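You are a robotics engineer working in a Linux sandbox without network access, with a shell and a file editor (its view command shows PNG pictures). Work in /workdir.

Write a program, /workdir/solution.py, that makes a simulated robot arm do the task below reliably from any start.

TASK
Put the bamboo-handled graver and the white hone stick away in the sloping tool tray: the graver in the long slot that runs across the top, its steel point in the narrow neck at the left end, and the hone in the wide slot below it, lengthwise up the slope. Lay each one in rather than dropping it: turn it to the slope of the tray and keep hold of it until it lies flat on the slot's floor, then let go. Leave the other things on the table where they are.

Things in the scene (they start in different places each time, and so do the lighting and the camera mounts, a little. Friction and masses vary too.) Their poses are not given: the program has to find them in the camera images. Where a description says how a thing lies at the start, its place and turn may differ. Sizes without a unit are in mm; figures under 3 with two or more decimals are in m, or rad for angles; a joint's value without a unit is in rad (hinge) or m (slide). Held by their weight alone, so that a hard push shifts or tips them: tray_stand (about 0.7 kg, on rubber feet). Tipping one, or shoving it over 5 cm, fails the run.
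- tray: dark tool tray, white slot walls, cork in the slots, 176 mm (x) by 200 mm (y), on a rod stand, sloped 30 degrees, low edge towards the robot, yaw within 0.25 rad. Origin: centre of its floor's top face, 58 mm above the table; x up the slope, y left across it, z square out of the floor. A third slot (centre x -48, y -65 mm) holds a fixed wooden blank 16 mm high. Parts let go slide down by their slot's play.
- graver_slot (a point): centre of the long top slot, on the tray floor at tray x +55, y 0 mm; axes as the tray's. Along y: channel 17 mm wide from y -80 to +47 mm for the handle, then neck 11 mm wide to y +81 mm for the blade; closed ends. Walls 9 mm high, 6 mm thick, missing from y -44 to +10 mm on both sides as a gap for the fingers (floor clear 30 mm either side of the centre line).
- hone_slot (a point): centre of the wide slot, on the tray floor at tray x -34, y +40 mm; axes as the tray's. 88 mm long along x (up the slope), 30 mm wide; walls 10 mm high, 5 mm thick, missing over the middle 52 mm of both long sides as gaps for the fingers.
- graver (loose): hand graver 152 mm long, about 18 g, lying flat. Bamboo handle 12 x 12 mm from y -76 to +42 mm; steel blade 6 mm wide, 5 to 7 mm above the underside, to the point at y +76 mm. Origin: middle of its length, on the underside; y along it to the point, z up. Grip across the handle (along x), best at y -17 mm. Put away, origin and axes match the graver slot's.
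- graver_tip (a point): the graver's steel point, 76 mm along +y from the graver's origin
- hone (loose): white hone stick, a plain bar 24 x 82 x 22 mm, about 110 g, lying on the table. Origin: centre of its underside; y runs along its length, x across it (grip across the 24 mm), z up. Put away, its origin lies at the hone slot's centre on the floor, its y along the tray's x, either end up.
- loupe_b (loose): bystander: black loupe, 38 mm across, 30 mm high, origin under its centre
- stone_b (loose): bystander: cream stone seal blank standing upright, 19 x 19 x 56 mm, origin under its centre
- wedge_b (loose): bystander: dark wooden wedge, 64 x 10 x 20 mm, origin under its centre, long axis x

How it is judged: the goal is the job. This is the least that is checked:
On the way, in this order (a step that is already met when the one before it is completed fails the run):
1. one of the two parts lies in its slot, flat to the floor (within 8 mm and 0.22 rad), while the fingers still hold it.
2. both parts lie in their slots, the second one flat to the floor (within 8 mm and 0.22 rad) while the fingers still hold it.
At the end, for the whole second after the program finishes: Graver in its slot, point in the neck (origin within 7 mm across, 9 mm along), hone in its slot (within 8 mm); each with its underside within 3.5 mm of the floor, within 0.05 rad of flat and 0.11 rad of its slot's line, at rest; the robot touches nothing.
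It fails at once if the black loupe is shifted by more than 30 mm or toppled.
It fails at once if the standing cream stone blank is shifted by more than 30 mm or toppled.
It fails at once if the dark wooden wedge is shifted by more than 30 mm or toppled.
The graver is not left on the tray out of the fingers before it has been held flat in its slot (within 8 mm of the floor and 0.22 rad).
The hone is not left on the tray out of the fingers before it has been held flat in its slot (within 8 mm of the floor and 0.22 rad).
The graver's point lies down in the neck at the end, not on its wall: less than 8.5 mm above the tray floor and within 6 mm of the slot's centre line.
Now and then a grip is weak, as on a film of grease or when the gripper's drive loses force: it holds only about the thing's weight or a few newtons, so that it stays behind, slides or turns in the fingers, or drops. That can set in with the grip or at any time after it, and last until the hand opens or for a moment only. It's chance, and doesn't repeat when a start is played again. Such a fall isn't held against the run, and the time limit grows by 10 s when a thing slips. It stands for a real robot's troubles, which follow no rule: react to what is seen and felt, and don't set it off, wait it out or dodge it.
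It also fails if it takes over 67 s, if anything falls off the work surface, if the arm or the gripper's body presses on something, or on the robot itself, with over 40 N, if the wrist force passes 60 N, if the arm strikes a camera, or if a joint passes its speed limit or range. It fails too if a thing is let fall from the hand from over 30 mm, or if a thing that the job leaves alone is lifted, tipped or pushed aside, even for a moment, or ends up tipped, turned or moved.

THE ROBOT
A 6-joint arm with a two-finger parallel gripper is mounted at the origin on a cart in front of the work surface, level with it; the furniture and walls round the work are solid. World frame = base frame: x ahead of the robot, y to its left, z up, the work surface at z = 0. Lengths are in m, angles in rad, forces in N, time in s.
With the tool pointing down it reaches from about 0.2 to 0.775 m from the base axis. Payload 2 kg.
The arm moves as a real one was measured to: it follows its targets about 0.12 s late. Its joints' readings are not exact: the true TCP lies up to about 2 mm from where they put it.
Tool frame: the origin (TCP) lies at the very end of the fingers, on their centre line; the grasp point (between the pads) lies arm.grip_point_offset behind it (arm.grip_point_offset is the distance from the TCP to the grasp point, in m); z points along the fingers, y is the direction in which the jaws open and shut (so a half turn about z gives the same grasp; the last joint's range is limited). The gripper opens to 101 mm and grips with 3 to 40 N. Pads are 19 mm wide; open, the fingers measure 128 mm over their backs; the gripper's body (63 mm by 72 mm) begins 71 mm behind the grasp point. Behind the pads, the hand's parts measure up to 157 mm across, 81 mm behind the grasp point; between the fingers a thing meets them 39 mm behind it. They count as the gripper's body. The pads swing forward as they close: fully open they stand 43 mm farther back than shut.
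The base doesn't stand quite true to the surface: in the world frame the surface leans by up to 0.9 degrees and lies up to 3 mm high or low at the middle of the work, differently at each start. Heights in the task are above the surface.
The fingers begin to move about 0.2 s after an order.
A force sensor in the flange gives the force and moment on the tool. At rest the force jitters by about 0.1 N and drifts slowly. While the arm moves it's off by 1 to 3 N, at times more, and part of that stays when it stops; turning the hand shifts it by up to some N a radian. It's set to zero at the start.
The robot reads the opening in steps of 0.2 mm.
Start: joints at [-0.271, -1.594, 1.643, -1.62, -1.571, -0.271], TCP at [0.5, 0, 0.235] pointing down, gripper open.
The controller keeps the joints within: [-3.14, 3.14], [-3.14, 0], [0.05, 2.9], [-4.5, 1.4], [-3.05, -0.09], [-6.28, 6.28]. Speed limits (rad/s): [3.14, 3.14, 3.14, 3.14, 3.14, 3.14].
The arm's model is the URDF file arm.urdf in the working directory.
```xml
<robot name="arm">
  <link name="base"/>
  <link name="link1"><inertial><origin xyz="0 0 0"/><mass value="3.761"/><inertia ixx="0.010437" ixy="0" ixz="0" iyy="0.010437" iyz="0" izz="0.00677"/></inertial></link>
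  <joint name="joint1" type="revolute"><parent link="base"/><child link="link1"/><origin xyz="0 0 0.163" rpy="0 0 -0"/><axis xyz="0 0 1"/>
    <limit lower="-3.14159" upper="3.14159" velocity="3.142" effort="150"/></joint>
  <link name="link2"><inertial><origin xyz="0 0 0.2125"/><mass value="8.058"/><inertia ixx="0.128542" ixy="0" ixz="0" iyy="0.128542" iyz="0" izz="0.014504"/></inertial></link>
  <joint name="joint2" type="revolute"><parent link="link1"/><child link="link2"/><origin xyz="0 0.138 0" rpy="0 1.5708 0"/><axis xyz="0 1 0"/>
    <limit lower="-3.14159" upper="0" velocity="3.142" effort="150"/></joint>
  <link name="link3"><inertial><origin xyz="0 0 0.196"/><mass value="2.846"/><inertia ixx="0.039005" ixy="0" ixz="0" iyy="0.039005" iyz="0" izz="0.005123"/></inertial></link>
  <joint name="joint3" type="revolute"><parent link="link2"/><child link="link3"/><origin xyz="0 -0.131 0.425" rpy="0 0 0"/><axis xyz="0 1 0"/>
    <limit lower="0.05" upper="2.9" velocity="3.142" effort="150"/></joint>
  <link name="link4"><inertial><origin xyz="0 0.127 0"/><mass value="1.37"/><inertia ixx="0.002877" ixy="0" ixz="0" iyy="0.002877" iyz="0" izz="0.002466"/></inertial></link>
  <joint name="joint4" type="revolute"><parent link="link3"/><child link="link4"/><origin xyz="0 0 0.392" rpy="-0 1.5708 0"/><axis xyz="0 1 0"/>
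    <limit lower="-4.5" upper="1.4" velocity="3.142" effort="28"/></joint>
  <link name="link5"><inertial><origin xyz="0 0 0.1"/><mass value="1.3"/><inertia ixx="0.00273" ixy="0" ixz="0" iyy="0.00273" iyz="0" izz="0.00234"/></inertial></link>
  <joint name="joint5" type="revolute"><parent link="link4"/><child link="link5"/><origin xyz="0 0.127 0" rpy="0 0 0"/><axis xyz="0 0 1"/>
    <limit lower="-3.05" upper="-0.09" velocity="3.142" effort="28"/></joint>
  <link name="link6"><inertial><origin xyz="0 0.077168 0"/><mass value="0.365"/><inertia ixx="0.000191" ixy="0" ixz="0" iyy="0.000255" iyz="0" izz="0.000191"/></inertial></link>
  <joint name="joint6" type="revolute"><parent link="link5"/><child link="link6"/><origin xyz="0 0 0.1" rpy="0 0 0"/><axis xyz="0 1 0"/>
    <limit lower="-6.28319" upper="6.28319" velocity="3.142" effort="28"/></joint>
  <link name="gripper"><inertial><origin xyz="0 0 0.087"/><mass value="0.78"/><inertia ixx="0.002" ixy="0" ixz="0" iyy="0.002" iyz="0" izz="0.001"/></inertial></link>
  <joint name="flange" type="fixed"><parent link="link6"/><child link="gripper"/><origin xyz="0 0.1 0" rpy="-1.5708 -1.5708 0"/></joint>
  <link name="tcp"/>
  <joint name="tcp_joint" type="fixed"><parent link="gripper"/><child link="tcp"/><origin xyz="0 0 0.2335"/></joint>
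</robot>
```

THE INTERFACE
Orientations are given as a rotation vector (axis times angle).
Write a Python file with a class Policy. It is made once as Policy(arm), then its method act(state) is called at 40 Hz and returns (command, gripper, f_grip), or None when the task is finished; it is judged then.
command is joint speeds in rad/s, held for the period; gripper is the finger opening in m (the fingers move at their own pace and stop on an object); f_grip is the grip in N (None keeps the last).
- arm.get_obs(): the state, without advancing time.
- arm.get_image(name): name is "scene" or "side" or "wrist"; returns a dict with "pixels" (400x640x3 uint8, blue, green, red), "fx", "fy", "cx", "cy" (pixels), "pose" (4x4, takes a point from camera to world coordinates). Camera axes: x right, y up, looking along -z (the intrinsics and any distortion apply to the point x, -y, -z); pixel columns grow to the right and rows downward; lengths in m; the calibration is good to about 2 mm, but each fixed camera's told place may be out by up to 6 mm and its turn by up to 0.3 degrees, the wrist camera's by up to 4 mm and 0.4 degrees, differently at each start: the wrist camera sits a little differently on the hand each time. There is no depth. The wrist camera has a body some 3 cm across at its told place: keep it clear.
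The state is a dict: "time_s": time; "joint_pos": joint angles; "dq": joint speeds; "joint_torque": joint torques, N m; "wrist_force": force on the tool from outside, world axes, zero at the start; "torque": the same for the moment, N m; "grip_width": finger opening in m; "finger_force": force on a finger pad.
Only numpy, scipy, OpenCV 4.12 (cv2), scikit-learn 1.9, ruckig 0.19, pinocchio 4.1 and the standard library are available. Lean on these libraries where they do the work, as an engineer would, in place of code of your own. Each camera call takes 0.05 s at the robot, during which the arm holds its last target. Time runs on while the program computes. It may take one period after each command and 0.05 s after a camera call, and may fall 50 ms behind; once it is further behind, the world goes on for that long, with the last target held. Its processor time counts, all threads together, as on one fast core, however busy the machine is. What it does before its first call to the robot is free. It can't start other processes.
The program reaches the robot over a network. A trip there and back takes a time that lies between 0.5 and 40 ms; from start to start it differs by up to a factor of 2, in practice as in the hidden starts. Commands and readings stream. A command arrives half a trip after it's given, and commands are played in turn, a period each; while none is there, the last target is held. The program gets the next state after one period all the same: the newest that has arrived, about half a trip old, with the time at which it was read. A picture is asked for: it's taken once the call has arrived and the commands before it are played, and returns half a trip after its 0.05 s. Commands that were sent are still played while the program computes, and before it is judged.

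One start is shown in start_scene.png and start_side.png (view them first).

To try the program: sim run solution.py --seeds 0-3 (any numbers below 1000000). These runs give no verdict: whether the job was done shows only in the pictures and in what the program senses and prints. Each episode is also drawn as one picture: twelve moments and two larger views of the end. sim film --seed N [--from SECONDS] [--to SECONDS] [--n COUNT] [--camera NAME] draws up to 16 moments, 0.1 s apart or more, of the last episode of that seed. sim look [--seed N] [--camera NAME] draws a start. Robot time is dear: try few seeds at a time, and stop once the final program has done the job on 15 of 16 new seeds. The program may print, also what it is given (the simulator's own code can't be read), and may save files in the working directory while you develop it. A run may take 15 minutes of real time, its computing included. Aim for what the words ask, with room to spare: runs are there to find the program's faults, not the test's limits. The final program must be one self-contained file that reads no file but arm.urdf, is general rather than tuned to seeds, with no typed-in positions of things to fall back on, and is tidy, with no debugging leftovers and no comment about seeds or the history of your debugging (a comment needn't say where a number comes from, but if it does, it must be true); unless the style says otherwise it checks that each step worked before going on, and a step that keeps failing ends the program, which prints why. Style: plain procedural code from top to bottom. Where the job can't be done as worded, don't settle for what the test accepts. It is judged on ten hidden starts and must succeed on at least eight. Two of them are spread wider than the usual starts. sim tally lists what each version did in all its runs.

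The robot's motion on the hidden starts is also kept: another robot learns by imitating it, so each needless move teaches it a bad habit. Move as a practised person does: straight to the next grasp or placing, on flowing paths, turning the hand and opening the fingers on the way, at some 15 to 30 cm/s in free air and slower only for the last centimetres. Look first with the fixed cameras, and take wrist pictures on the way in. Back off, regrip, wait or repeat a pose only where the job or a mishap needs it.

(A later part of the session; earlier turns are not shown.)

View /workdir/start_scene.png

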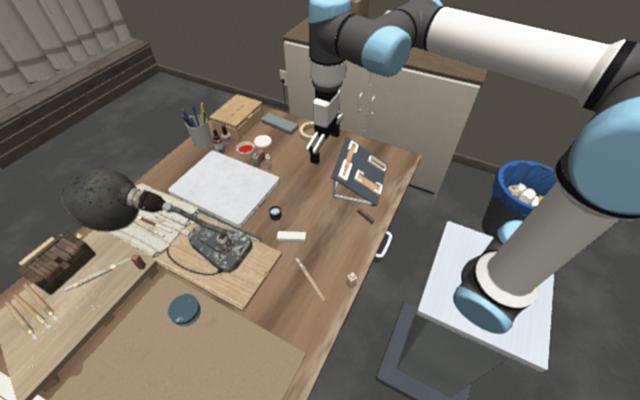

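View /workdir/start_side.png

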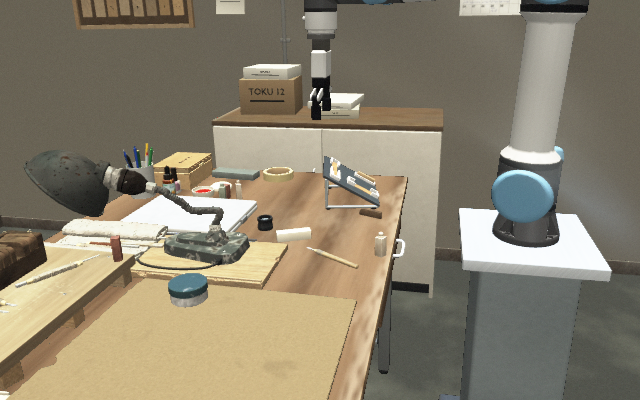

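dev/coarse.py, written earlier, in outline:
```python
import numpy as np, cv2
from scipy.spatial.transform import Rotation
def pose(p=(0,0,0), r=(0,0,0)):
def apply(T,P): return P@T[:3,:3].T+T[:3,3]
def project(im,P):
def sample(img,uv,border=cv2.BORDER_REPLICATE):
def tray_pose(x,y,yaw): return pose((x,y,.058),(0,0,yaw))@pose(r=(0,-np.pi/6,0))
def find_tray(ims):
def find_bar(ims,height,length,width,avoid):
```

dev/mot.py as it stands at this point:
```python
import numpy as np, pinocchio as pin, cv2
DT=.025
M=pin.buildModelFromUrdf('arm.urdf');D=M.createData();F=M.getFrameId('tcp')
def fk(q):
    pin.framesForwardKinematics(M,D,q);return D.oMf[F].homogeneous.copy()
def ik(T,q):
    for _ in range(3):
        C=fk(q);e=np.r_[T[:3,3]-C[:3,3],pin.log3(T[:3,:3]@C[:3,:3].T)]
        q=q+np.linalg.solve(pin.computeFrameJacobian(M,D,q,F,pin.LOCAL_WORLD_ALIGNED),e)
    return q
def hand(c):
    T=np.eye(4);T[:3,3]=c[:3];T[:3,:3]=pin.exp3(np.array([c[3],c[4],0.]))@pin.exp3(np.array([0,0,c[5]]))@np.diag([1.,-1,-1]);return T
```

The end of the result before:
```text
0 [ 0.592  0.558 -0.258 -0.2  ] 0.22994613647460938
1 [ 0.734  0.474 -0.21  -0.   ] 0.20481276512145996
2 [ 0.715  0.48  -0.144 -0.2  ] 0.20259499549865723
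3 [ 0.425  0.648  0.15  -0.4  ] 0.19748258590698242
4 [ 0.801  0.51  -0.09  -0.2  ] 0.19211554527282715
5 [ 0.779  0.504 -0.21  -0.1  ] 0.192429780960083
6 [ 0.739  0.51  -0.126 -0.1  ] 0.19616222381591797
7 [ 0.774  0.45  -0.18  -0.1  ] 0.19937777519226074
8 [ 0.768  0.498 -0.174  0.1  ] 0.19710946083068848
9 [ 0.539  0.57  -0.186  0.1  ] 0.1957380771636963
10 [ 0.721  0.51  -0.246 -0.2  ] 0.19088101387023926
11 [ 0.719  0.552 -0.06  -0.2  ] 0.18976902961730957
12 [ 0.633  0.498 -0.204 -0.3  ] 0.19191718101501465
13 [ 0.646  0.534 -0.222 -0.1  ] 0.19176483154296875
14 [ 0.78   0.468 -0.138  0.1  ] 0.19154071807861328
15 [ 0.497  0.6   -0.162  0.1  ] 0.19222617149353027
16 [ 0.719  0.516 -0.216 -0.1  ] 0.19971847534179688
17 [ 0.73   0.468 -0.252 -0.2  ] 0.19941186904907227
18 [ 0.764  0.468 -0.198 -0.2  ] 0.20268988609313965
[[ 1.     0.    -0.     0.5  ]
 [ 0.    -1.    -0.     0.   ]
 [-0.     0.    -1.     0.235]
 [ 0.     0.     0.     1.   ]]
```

```bash
cd /workdir; cat > dev/probe1_body.py <<'E'
import pickle,time
def unproj(im,u,v,z):
    T=im['pose'];d=T[:3,:3]@np.array([(u-im['cx'])/im['fx'],-(v-im['cy'])/im['fy'],-1]);return T[:3,3]+d*(z-T[2,3])/d[2]
class Policy:
    def __init__(s,arm): s.arm=arm;s.g=None;s.log=[];s.pics=[];s.w=.101
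    def act(s,st):
        s.st=st
        if s.g is None: s.q=st['joint_pos'].copy();s.c=np.array([.5,0,.235,0,0,0]);s.g=s.run()
        r=next(s.g,None);s.log.append((st,s.q.copy(),s.w))
        if r is None: pickle.dump((s.pics,s.log),open('dev/p1.pkl','wb'))
        return r
    def snap(s,tag,cam='wrist'):
        im=s.arm.get_image(cam);im['tag']=tag;im['st']=s.arm.get_obs();im['st0']=s.st;s.pics.append(im);return im
    def go(s,c,T,mid=False,settle=.35):
        c0=s.c;s.c=np.array(c,float);n=int(T/DT)
        for k in range(1,n+1+int(settle/DT)):
            u=.5-.5*np.cos(np.pi*min(k/n,1));q=ik(hand(c0+(s.c-c0)*u),s.q);v=(q-s.q)/DT;s.q=q
            yield v,s.w,10
            if mid and k==int(n*.6): s.snap('moving')
    def run(s):
        im=s.snap('start')
        tip,butt,h=unproj(im,356,86,.006),unproj(im,290,205,.006),unproj(im,92,213,.022)
        g=(tip+butt)/2;a=np.arctan2(*(tip-butt)[1::-1]);print(g,a,h)
        s.w=.044
        yield from s.go([h[0],h[1],.09,0,0,.3],1.5);s.snap('hone')
        s.w=.03
        yield from s.go([g[0],g[1],.07,0,0,a],1.4);s.snap('graver')
        yield from s.go([g[0],g[1],.03,0,0,a],.5);s.snap('graver2')
        for w in (.0,.012,.024,.06,.08):
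            s.w=w;yield from s.go(s.c,.5,settle=.4);s.snap('open');s.snap('sideopen','side')
        s.w=.101
        yield from s.go([.45,-.1,.17,0,0,0],1.2);s.snap('t')
        t=np.pi/6
        for k,c in enumerate([[.44,-.18,.11,0,-t,-.1],[.47,-.21,.14,0,-t,1.47],[.5,-.2,.17,0,0,1.5],[.47,-.2,.15,0,-t,2.9],[.46,-.2,.16,.3,-.3,0],[.47,-.21,.14,0,-t,-1.67],[.5,-.2,.17,-.2,0,-1.5]]):
            yield from s.go(c,max(1.,abs(c[5]-s.c[5])/1.5),mid=k in(0,1,4));s.snap('t')
E
cat dev/mot.py dev/probe1_body.py > dev/probe1.py; sim run dev/probe1.py --seeds 5; python -c "
import pickle,cv2,numpy as np
P,L=pickle.load(open('dev/p1.pkl','rb'))
W=[p for p in P if p['tag']!='sideopen']
print([(p['tag'],p['st']['grip_width']) for p in W])
I=[p['pixels'] for p in W]+[W[0]['pixels']*0]*3
cv2.imwrite('dev/a.png',np.vstack([np.hstack(I[3*k:3*k+3]) for k in range(3)]))
cv2.imwrite('dev/b.png',np.vstack([np.hstack(I[3*k:3*k+3]) for k in range(3,7)]))"
```

View /workdir/dev/a.png

View /workdir/dev/b.png

```text
seed 5: ran (23.38 s, 0.06 s of it while the program computed)
  peaks (forces smoothed over 0.04 s; joint_speed as a share of its limit): {'wrist_N': 1.78, 'joint_speed': 0.8}
  printed:
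    [ 0.47670261 -0.01457866  0.006     ] -0.4894512200765751 [0.40796495 0.24076118 0.022     ]
seed 5 drawn, picture: /workdir/pics/film_21_5.png
1 run
[('start', 0.1008), ('hone', 0.044000000000000004), ('graver', 0.030000000000000002), ('graver2', 0.030000000000000002), ('open', -0.0), ('open', 0.012), ('open', 0.024), ('open', 0.060000000000000005), ('open', 0.08), ('t', 0.1008), ('moving', 0.1008), ('t', 0.1008), ('moving', 0.1008), ('t', 0.1008), ('t', 0.1008), ('t', 0.1008), ('moving', 0.1008), ('t', 0.1008), ('t', 0.1008), ('t', 0.1008)]
```

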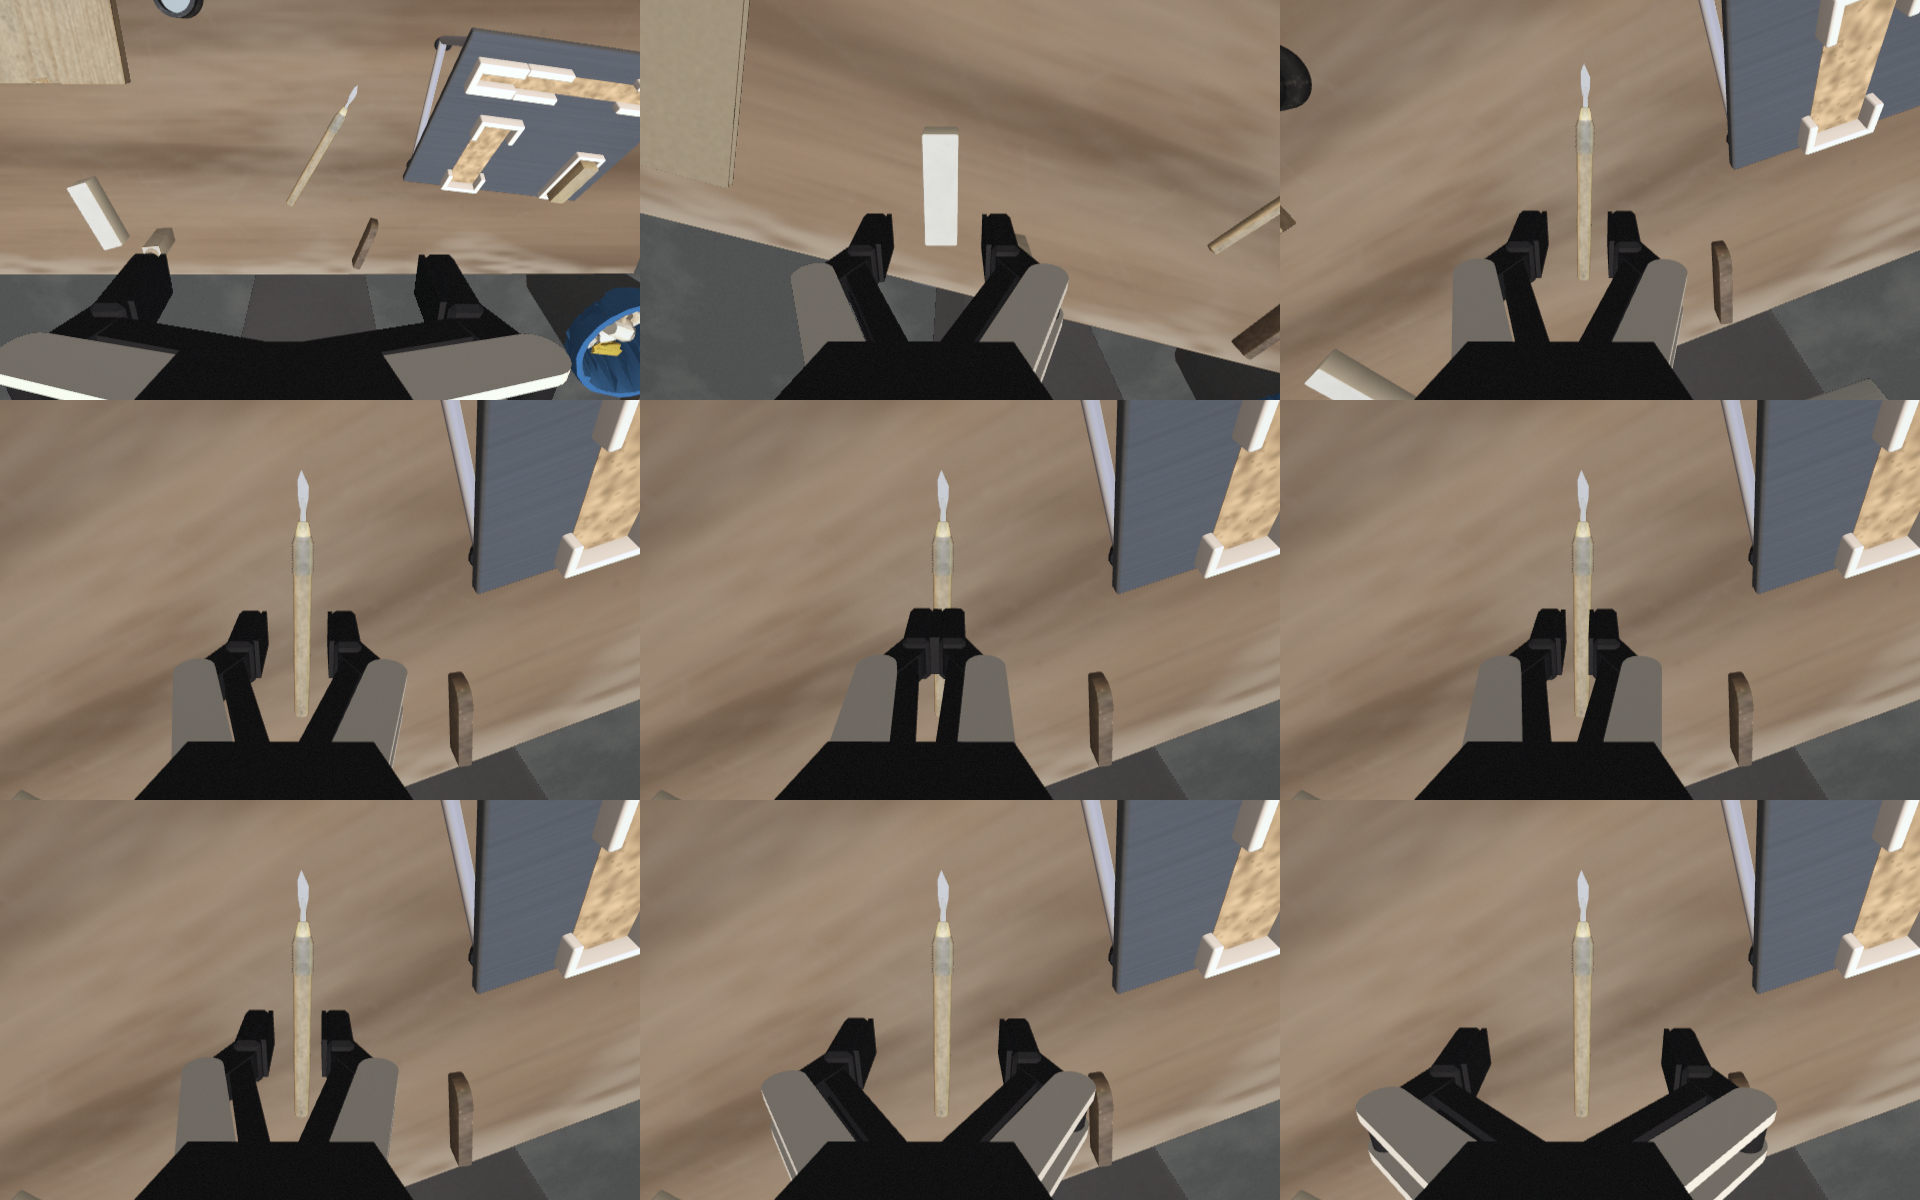

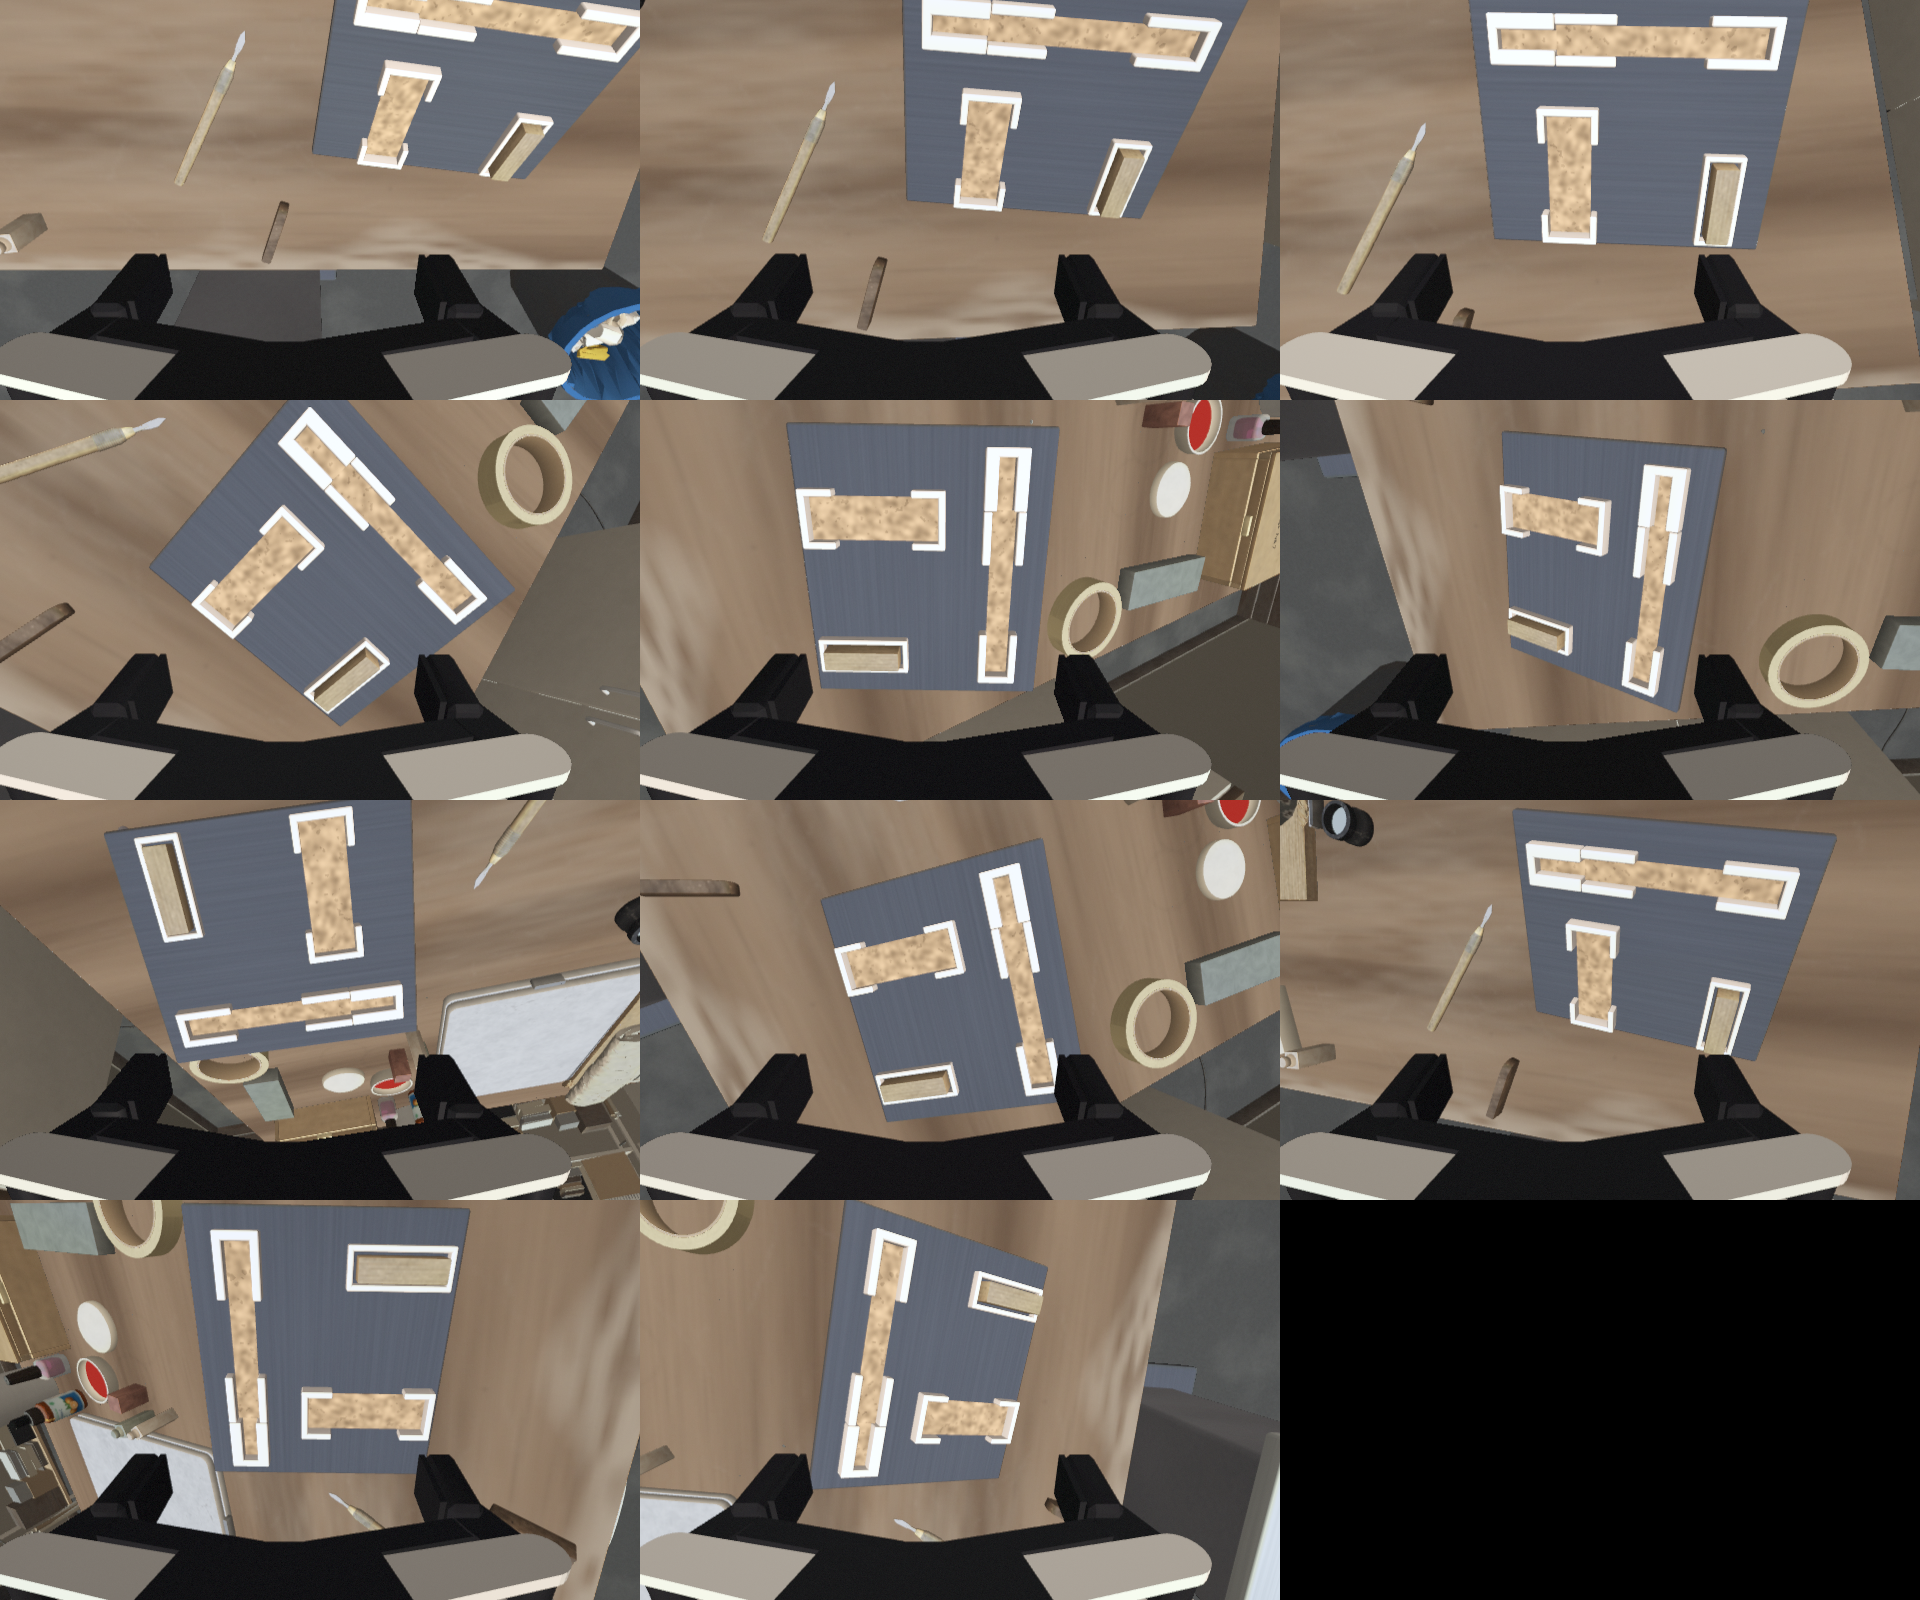

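```bash
cd /workdir/dev; python -c "
import pickle,cv2,numpy as np
P,L=pickle.load(open('p1.pkl','rb'))
W=[p for p in P if p['tag']!='sideopen']
z=lambda p,f:cv2.resize(p,None,fx=f,fy=f,interpolation=cv2.INTER_CUBIC)
a=z(np.rot90(W[8]['pixels'][60:330,280:325]).copy(),7)
b=z(W[13]['pixels'][15:300,140:430],4)
c=z(W[1]['pixels'][115:260,270:335],7)
o=np.zeros((315+1140,1890,3),'u1');o[:315]=a;o[315:,:1160]=b;o[315:315+1015,1200:1200+455]=c
cv2.imwrite('z.png',o)
t=np.array([l[0]['time_s'] for l in L]);q=np.array([l[0]['joint_pos'] for l in L]);qc=np.array([l[1] for l in L])
print((q-qc)[-1],np.unique(np.round(np.diff(t),3)))
for l in L[:40:2]:print(round(l[0]['time_s'],3),l[0]['grip_width'],l[0]['finger_force'],l[0]['wrist_force'].round(2),(l[0]['joint_pos'][0]).round(4),l[1][0].round(4))
"
```

View /workdir/dev/z.png

```text
[-3.38592725e-05 -2.38656052e-05  9.91883803e-05 -1.95092182e-04
  1.18442100e-04 -3.82801747e-05] [0.025 0.075 0.083 0.133]
0.0 0.1008 0.0 [0. 0. 0.] -0.2713 -0.271
0.1 0.1008 0.0 [ 0.15  0.03 -0.09] -0.2713 -0.2687
0.15 0.1008 0.0 [ 0.12 -0.72  0.45] -0.2709 -0.264
0.2 0.1008 0.0 [ 0.49 -1.01  1.08] -0.2693 -0.2569
0.25 0.1008 0.0 [ 0.13 -2.45  0.49] -0.2658 -0.2475
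0.3 0.09820000000000001 0.0 [ 0.18 -0.78  0.55] -0.2602 -0.2359
0.35 0.0946 0.0 [-0.21 -0.12  0.65] -0.2524 -0.222
0.4 0.0902 0.0 [-0.07 -0.93  1.1 ] -0.2423 -0.2059
0.45 0.0848 0.0 [-0.58 -0.7   0.94] -0.2299 -0.1878
0.5 0.07880000000000001 0.0 [-0.36 -0.1  -0.59] -0.2153 -0.1677
0.55 0.0718 0.0 [-0.5  -1.15  0.59] -0.1986 -0.1458
0.6 0.0644 0.0 [-0.16 -0.64  0.03] -0.1799 -0.1222
0.65 0.0562 0.0 [0.43 0.1  0.52] -0.1593 -0.0972
0.7 0.047400000000000005 0.0 [ 0.51 -1.2   0.69] -0.1369 -0.071
0.75 0.044000000000000004 0.0 [-0.25  0.03 -0.23] -0.113 -0.0439
0.8 0.044000000000000004 0.0 [ 0.34  1.08 -0.61] -0.0878 -0.0162
0.85 0.044000000000000004 0.0 [ 1.21 -0.87 -0.92] -0.0615 0.0116
0.9 0.044000000000000004 0.0 [ 0.3  -0.28 -0.45] -0.0344 0.0394
0.95 0.044000000000000004 0.0 [-0.41  0.53  1.24] -0.0069 0.0667
1.0 0.044000000000000004 0.0 [-2.11  0.93  1.89] 0.0207 0.0931
```

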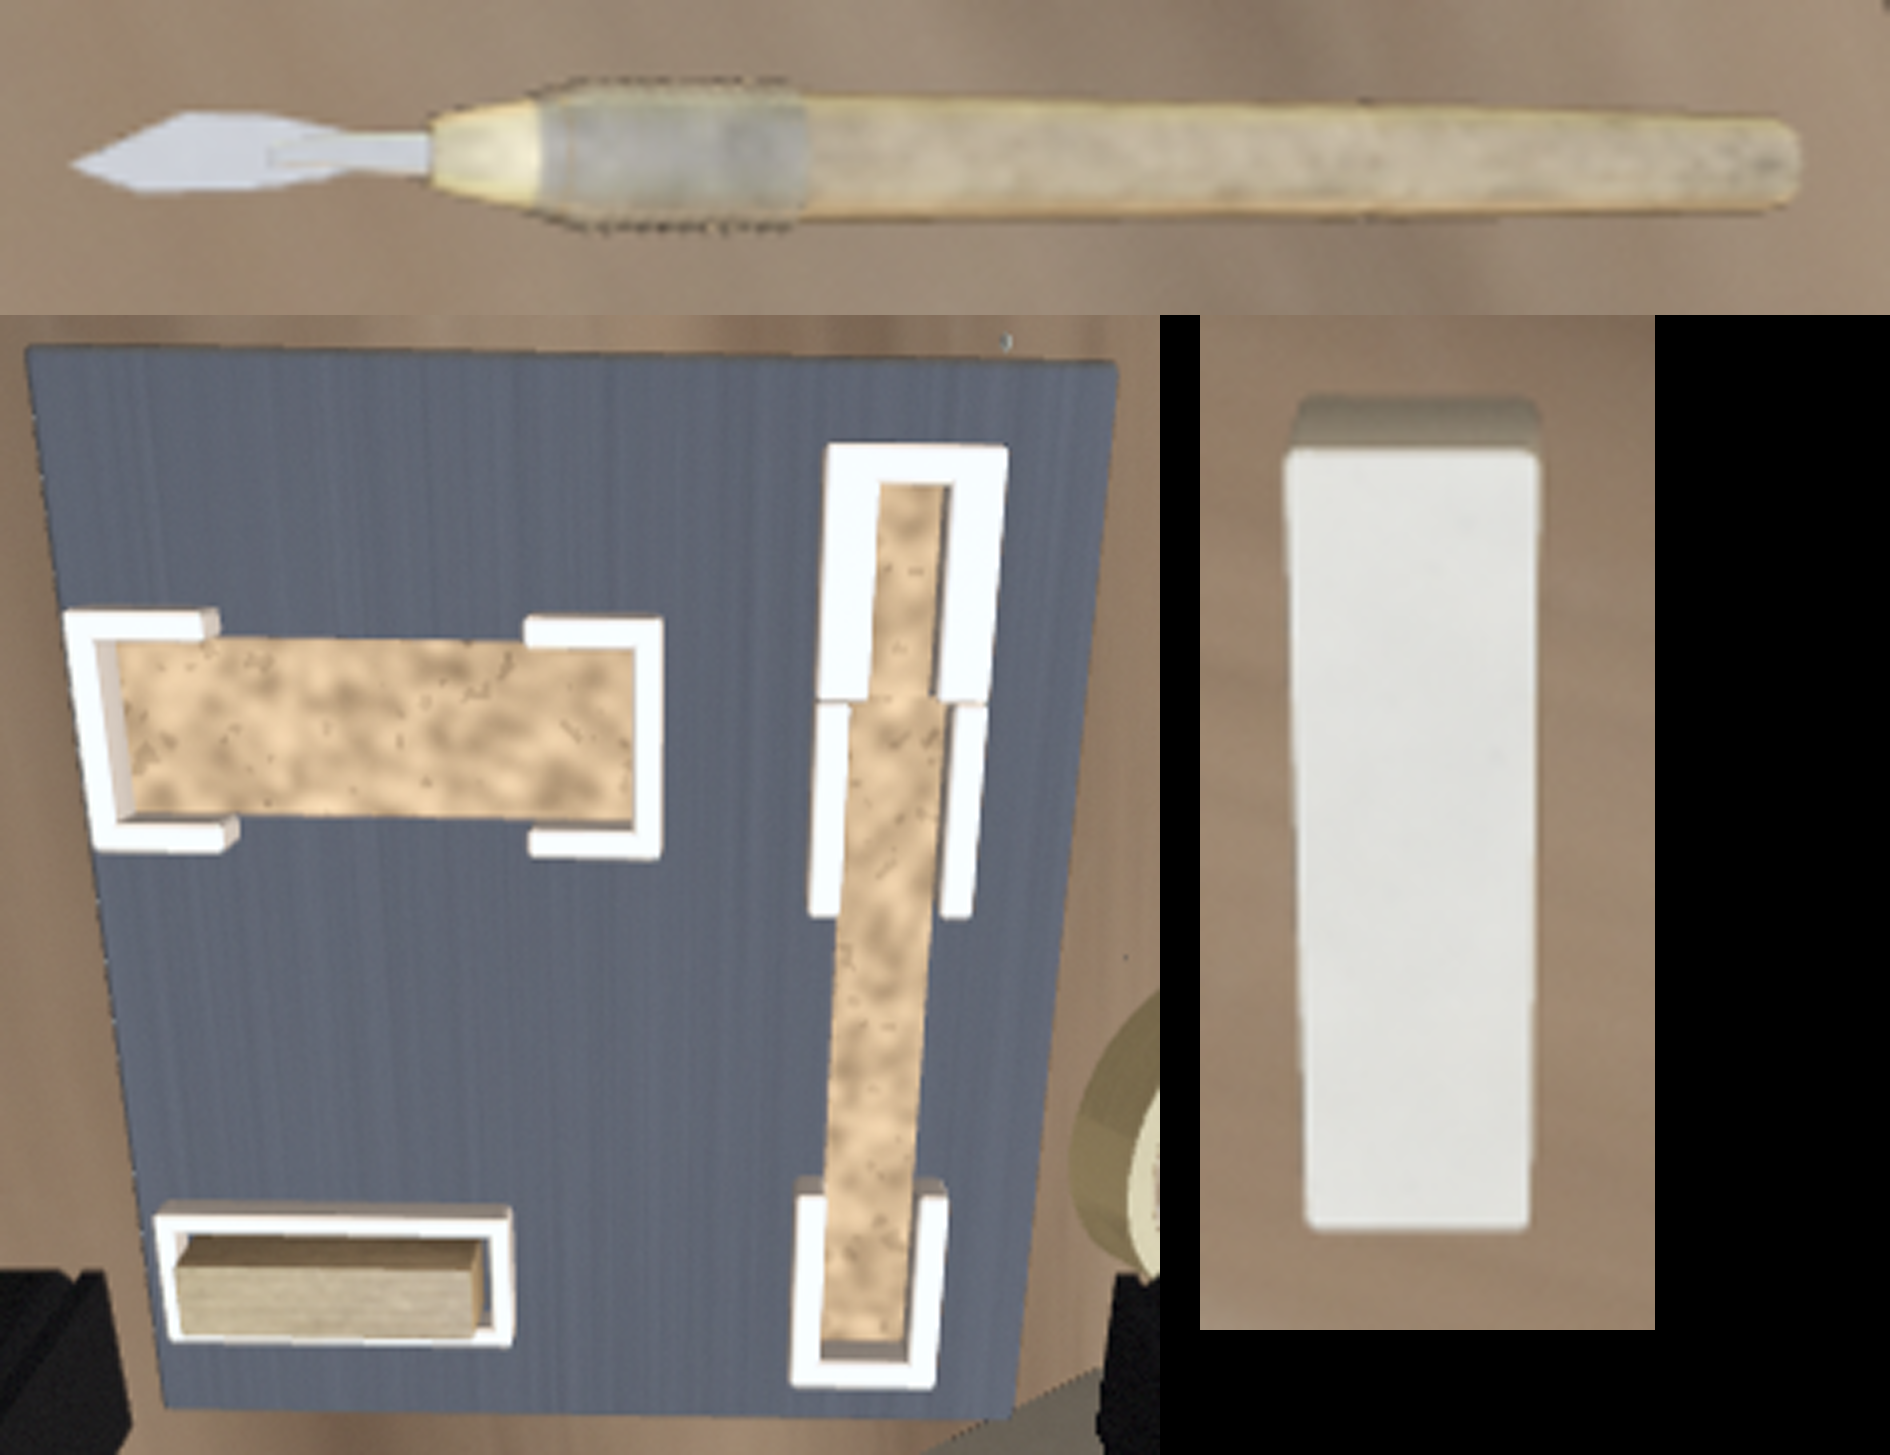

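```bash
cd /workdir/dev; cat > fit.py <<'E'
import numpy as np, cv2
from coarse import pose,apply,project,sample,tray_pose
np.set_printoptions(precision=2,suppress=True,linewidth=170)
def edge(a,b,out,lo=-1,hi=1,step=4.):
    a,b=np.array(a,float),np.array(b,float);L=np.linalg.norm(b-a);n=max(1,round(L/step))
    s=(np.arange(n)+.5)/n;s=.5+(s-.5)*max(1-2/L,.3)
    return np.hstack([(a+np.outer(s,b-a))/1000,np.tile(np.r_[(b-a)/L,np.array(out)/np.linalg.norm(out),lo,hi],(n,1))])
def wall(pts,h,foot=True):
    E=[]
    for a,b in zip(pts,pts[1:]):
        out=(b[1]-a[1],a[0]-b[0],0)
        E+=[edge((*a,h),(*b,h),out,hi=.03),edge((*a,h),(*b,h),out,lo=.3)]
        if foot:E.append(edge((*a,0),(*b,0),out,lo=.3))
    return np.vstack(E)
TRAY=np.vstack([wall([(69.5,10),(69.5,87),(40.5,87),(40.5,10)],9),wall([(40.5,-44),(40.5,-86),(69.5,-86),(69.5,-44)],9),
 wall([(-8,20),(15,20),(15,60),(-8,60)],10),wall([(-60,60),(-83,60),(-83,20),(-60,20)],10),
 edge((-55,25,0),(-13,25,0),(0,-1,0)),edge((-55,55,0),(-13,55,0),(0,1,0)),edge((46.5,-40,0),(46.5,6,0),(-1,0,0)),edge((63.5,-40,0),(63.5,6,0),(1,0,0))])
def measure(im,E,T,reach,ch=1,mask=None,thr=4):
    C=np.linalg.inv(im['pose'])@T
    eye=np.linalg.inv(C)[:3,3]-E[:,:3];f=(eye*E[:,6:9]).sum(1)/np.linalg.norm(eye,axis=1)
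    P=apply(T,E[:,:3]);uv=project(im,P)
    t=project(im,P+1e-4*E[:,3:6]@T[:3,:3].T)-uv;n=t[:,::-1]*[1,-1]/np.linalg.norm(t,axis=1)[:,None]
    n*=np.sign(((project(im,P+1e-4*E[:,6:9]@T[:3,:3].T)-uv)*n).sum(1))[:,None]
    ok=(f>E[:,9])&(f<E[:,10])&(uv>3).all(1)&(uv<[636,396]).all(1)
    idx=np.flatnonzero(ok);uv,n=uv[ok],n[ok]
    if not len(idx):return idx,uv,n,0
    s=np.arange(-reach-1.5,reach+1.6,.5)
    img=im.setdefault(('f',ch),cv2.GaussianBlur(im['pixels'][...,ch].astype('f4'),(0,0),.7))
    v=sample(img,uv[:,None]+s[:,None]*n[:,None]);g=(v[:,:-4]-v[:,4:])/2;s=s[2:-2]
    pk=(g[:,1:-1]>=g[:,:-2])&(g[:,1:-1]>g[:,2:])
    k=(g[:,1:-1]*pk*np.exp(-.5*(s[1:-1]/reach)**2)).argmax(1)+1;i=np.arange(len(k))
    a,b,c=g[i,k-1],g[i,k],g[i,k+1];good=(b>thr)&pk[i,k-1]
    d=s[k]+.25*(a-c)/np.minimum(a-2*b+c,-1e-6)
    return idx[good],(uv+d[:,None]*n)[good],n[good],len(idx)
def fit(ims,E,T0,sig,reaches=(10,6,3,2),**kw):
    x=np.zeros(6);Tof=lambda x:T0@pose(x[:3],x[3:])
    for r in reaches:
        M=[measure(im,E,Tof(x),r,**kw) for im in ims]
        def res(x):return np.concatenate([((project(im,apply(Tof(x),E[i,:3]))-uv)*n).sum(1) for im,(i,uv,n,_) in zip(ims,M)])
        e=res(x);J=np.stack([(res(x+1e-5*v)-e)/1e-5 for v in np.eye(6)],1);dx=np.zeros(6)
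        for _ in range(5):
            w=1/(1+((e+J@dx)/(r/4))**2)**2;H=J.T@(J*w[:,None])+np.diag(1/np.array(sig)**2)
            dx=-np.linalg.solve(H,J.T@(w*e)+x/np.array(sig)**2)
        x=x+dx
    e=res(x)
    return Tof(x),(abs(e)<1).sum()/sum(m[3] for m in M),M,e
def draw(im,E,T,M=None,f=2):
    o=cv2.resize(im['pixels'],None,fx=f,fy=f,interpolation=cv2.INTER_CUBIC)
    for p in project(im,apply(T,E[:,:3] if M is None else E[M[0],:3])):cv2.circle(o,tuple(np.round((p+.5)*f-.5).astype(int)),1,(0,0,255),-1)
    return o
E
cat > he.py <<'E'
from fit import *
import pickle,os
from scipy.optimize import least_squares
os.chdir('..');from mot import fk;os.chdir('dev')
P,L=pickle.load(open('p1.pkl','rb'))
W=[p for p in P if p['tag'] in('t','moving','start')]
T=tray_pose(.504,-.21,-.1);T=fit(W[:1],TRAY,T,[.01]*3+[.02,.02,.1],(12,8,6,3,2))[0]
Ms=[]
mount=np.linalg.inv(fk(W[0]['st']['joint_pos']))@W[0]['pose']
for im in W:
    Ti,q,M,e=fit([im],TRAY,T,[.01]*3+[.02]*3,(14,10,6,3,2,2));Ms.append(M[0])
    print(im['tag'],Ti[:3,3]*1000,cv2.Rodrigues(Ti[:3,:3])[0].ravel()*1000,round(q,2),np.median(abs(e)).round(2),(im['pose']@np.linalg.inv(mount)-fk(im['st']['joint_pos']))[:3,3]*1000)
def res(x,sel):
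    o=[]
    for k in sel:
        im=dict(W[k]);im['pose']=im['pose']@np.linalg.inv(mount)@pose(x[:3],x[3:6])@mount;im['cx']+=x[12];im['cy']+=x[13];im['fx']*=1+x[14];im['fy']*=1+x[14]
        i,uv,n,_=Ms[k];o.append(((project(im,apply(T@pose(x[6:9],x[9:12]),TRAY[i,:3]))-uv)*n).sum(1))
    return np.concatenate(o)
sel=[k for k in range(len(W)) if W[k]['tag']!='moving']
for free in (0,1):
  r=least_squares(lambda x:np.r_[res(x,sel),x[12:]*(1e-3 if free else 1e5)],np.zeros(15),loss='cauchy',f_scale=.5,x_scale=[1e-3]*12+[1,1,1e-3]);x=r.x
  Cm=pose(x[:3],x[3:6])@mount
  print('cam shift',(Cm-mount)[:3,3]*1000,'rot',x[3:6]*1000,x[12:],np.median(abs(r.fun)))
  if not free: x0=x;np.save('mount5.npy',Cm);np.save('mount0.npy',mount);np.save('tray5.npy',T@pose(x[6:9],x[9:12]))
Tt=np.load('tray5.npy');print(Tt*1000)
for im in W:
    im['pose']=im['pose']@np.linalg.inv(mount)@np.load('mount5.npy')
    Ti,q,M,e=fit([im],TRAY,Tt,[.01]*3+[.02]*3,(6,3,2,2));D=np.linalg.inv(Tt)@Ti
    print(im['tag'],D[:3,3]*1000,cv2.Rodrigues(D[:3,:3])[0].ravel()*1000,round(q,2),np.median(abs(e)).round(2))
im=W[5];Ti=fit([im],TRAY,Tt,[.01]*3+[.02]*3,(6,3,2,2))[0]
g=np.stack(np.meshgrid(np.arange(-100,100,.2),np.arange(-110,110,.2)[::-1],[9]),-1)[:,:,0]/1000
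o=sample(im['pixels'],project(im,apply(Ti,g)));o[::50,::4]=(0,0,255);o[::4,::50]=(0,0,255);cv2.imwrite('z.png',o)
E
python he.py
```

View /workdir/dev/z.png

```text
start [ 504.61 -215.21   51.13] [ -23.84 -512.95 -128.31] 0.93 0.15 [ 0. -0. -0.]
t [ 505.6  -214.54   53.04] [ -32.   -514.43 -126.51] 1.0 0.22 [ 0.    0.   -0.01]
moving [ 505.92 -214.32   54.  ] [ -27.42 -516.69 -128.25] 1.0 0.23 [0.98 5.7  4.55]
t [ 506.12 -214.39   55.04] [ -24.05 -515.7  -127.96] 1.0 0.18 [-0.01 -0.   -0.  ]
moving [ 505.8  -212.13   54.58] [ -28.56 -512.27 -128.79] 1.0 0.14 [-2.15  2.16 -2.17]
t [ 504.22 -210.77   53.76] [ -25.96 -520.85 -127.76] 1.0 0.12 [-0. -0. -0.]
t [ 503.58 -211.02   52.92] [ -28.78 -518.23 -129.51] 1.0 0.25 [ 0.02 -0.01 -0.  ]
t [ 501.13 -212.75   52.53] [ -20.35 -520.34 -126.75] 1.0 0.19 [-0.   -0.02  0.01]
moving [ 504.49 -211.02   53.9 ] [ -29.24 -511.15 -128.32] 0.96 0.12 [ 0.34  0.06 -0.41]
t [ 505.95 -213.77   53.84] [ -19.13 -518.27 -128.75] 0.99 0.2 [ 0. -0.  0.]
t [ 503.43 -216.2    53.2 ] [ -19.6  -525.02 -126.02] 1.0 0.19 [0.   0.01 0.  ]
t [ 503.51 -216.77   53.87] [ -17.37 -524.49 -127.39] 1.0 0.29 [ 0.03 -0.   -0.  ]
cam shift [-3.43 -0.39 -0.85] rot [ 0.79  2.13 -4.37] [-0.  0. -0.] 0.22818764713938183
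cam shift [-3.32 -0.48 -1.19] rot [ 0.64 -1.34 -4.49] [-0.07  1.45  0.  ] 0.21708039970163834
[[ 859.49  123.09 -496.11  503.37]
 [-111.35  992.35   53.29 -213.73]
 [ 498.87    9.44  866.62   54.31]
 [   0.      0.      0.   1000.  ]]
start [-1.47 -1.16 -1.93] [ 0.35  5.88 -1.01] 0.94 0.16
t [-0.29 -0.35 -0.41] [-6.34  4.59  2.58] 1.0 0.22
moving [-0.2  -0.11 -0.21] [-2.87  2.18  0.2 ] 1.0 0.23
t [ 0.02 -0.06 -0.06] [-1.26  3.24 -0.08] 1.0 0.18
moving [-0.1   0.01 -0.33] [-4.43  7.36  0.45] 1.0 0.14
t [-0.02  0.05 -0.22] [-0.56 -0.22  0.87] 1.0 0.12
t [-0.46 -0.11 -0.55] [-3.2   3.85 -1.53] 1.0 0.21
t [ 0.   -0.01  0.07] [ 1.69 -0.63  0.45] 1.0 0.18
moving [-0.26  0.01 -0.58] [-4.41  8.52  0.65] 0.96 0.12
t [-0.42  0.1  -0.34] [ 2.38  0.61 -2.87] 1.0 0.19
t [-0.05  0.31 -0.25] [ 0.39 -4.44  0.4 ] 1.0 0.18
t [-0.12 -0.1  -0.5 ] [ 7.05 -2.46 -1.09] 1.0 0.27
```

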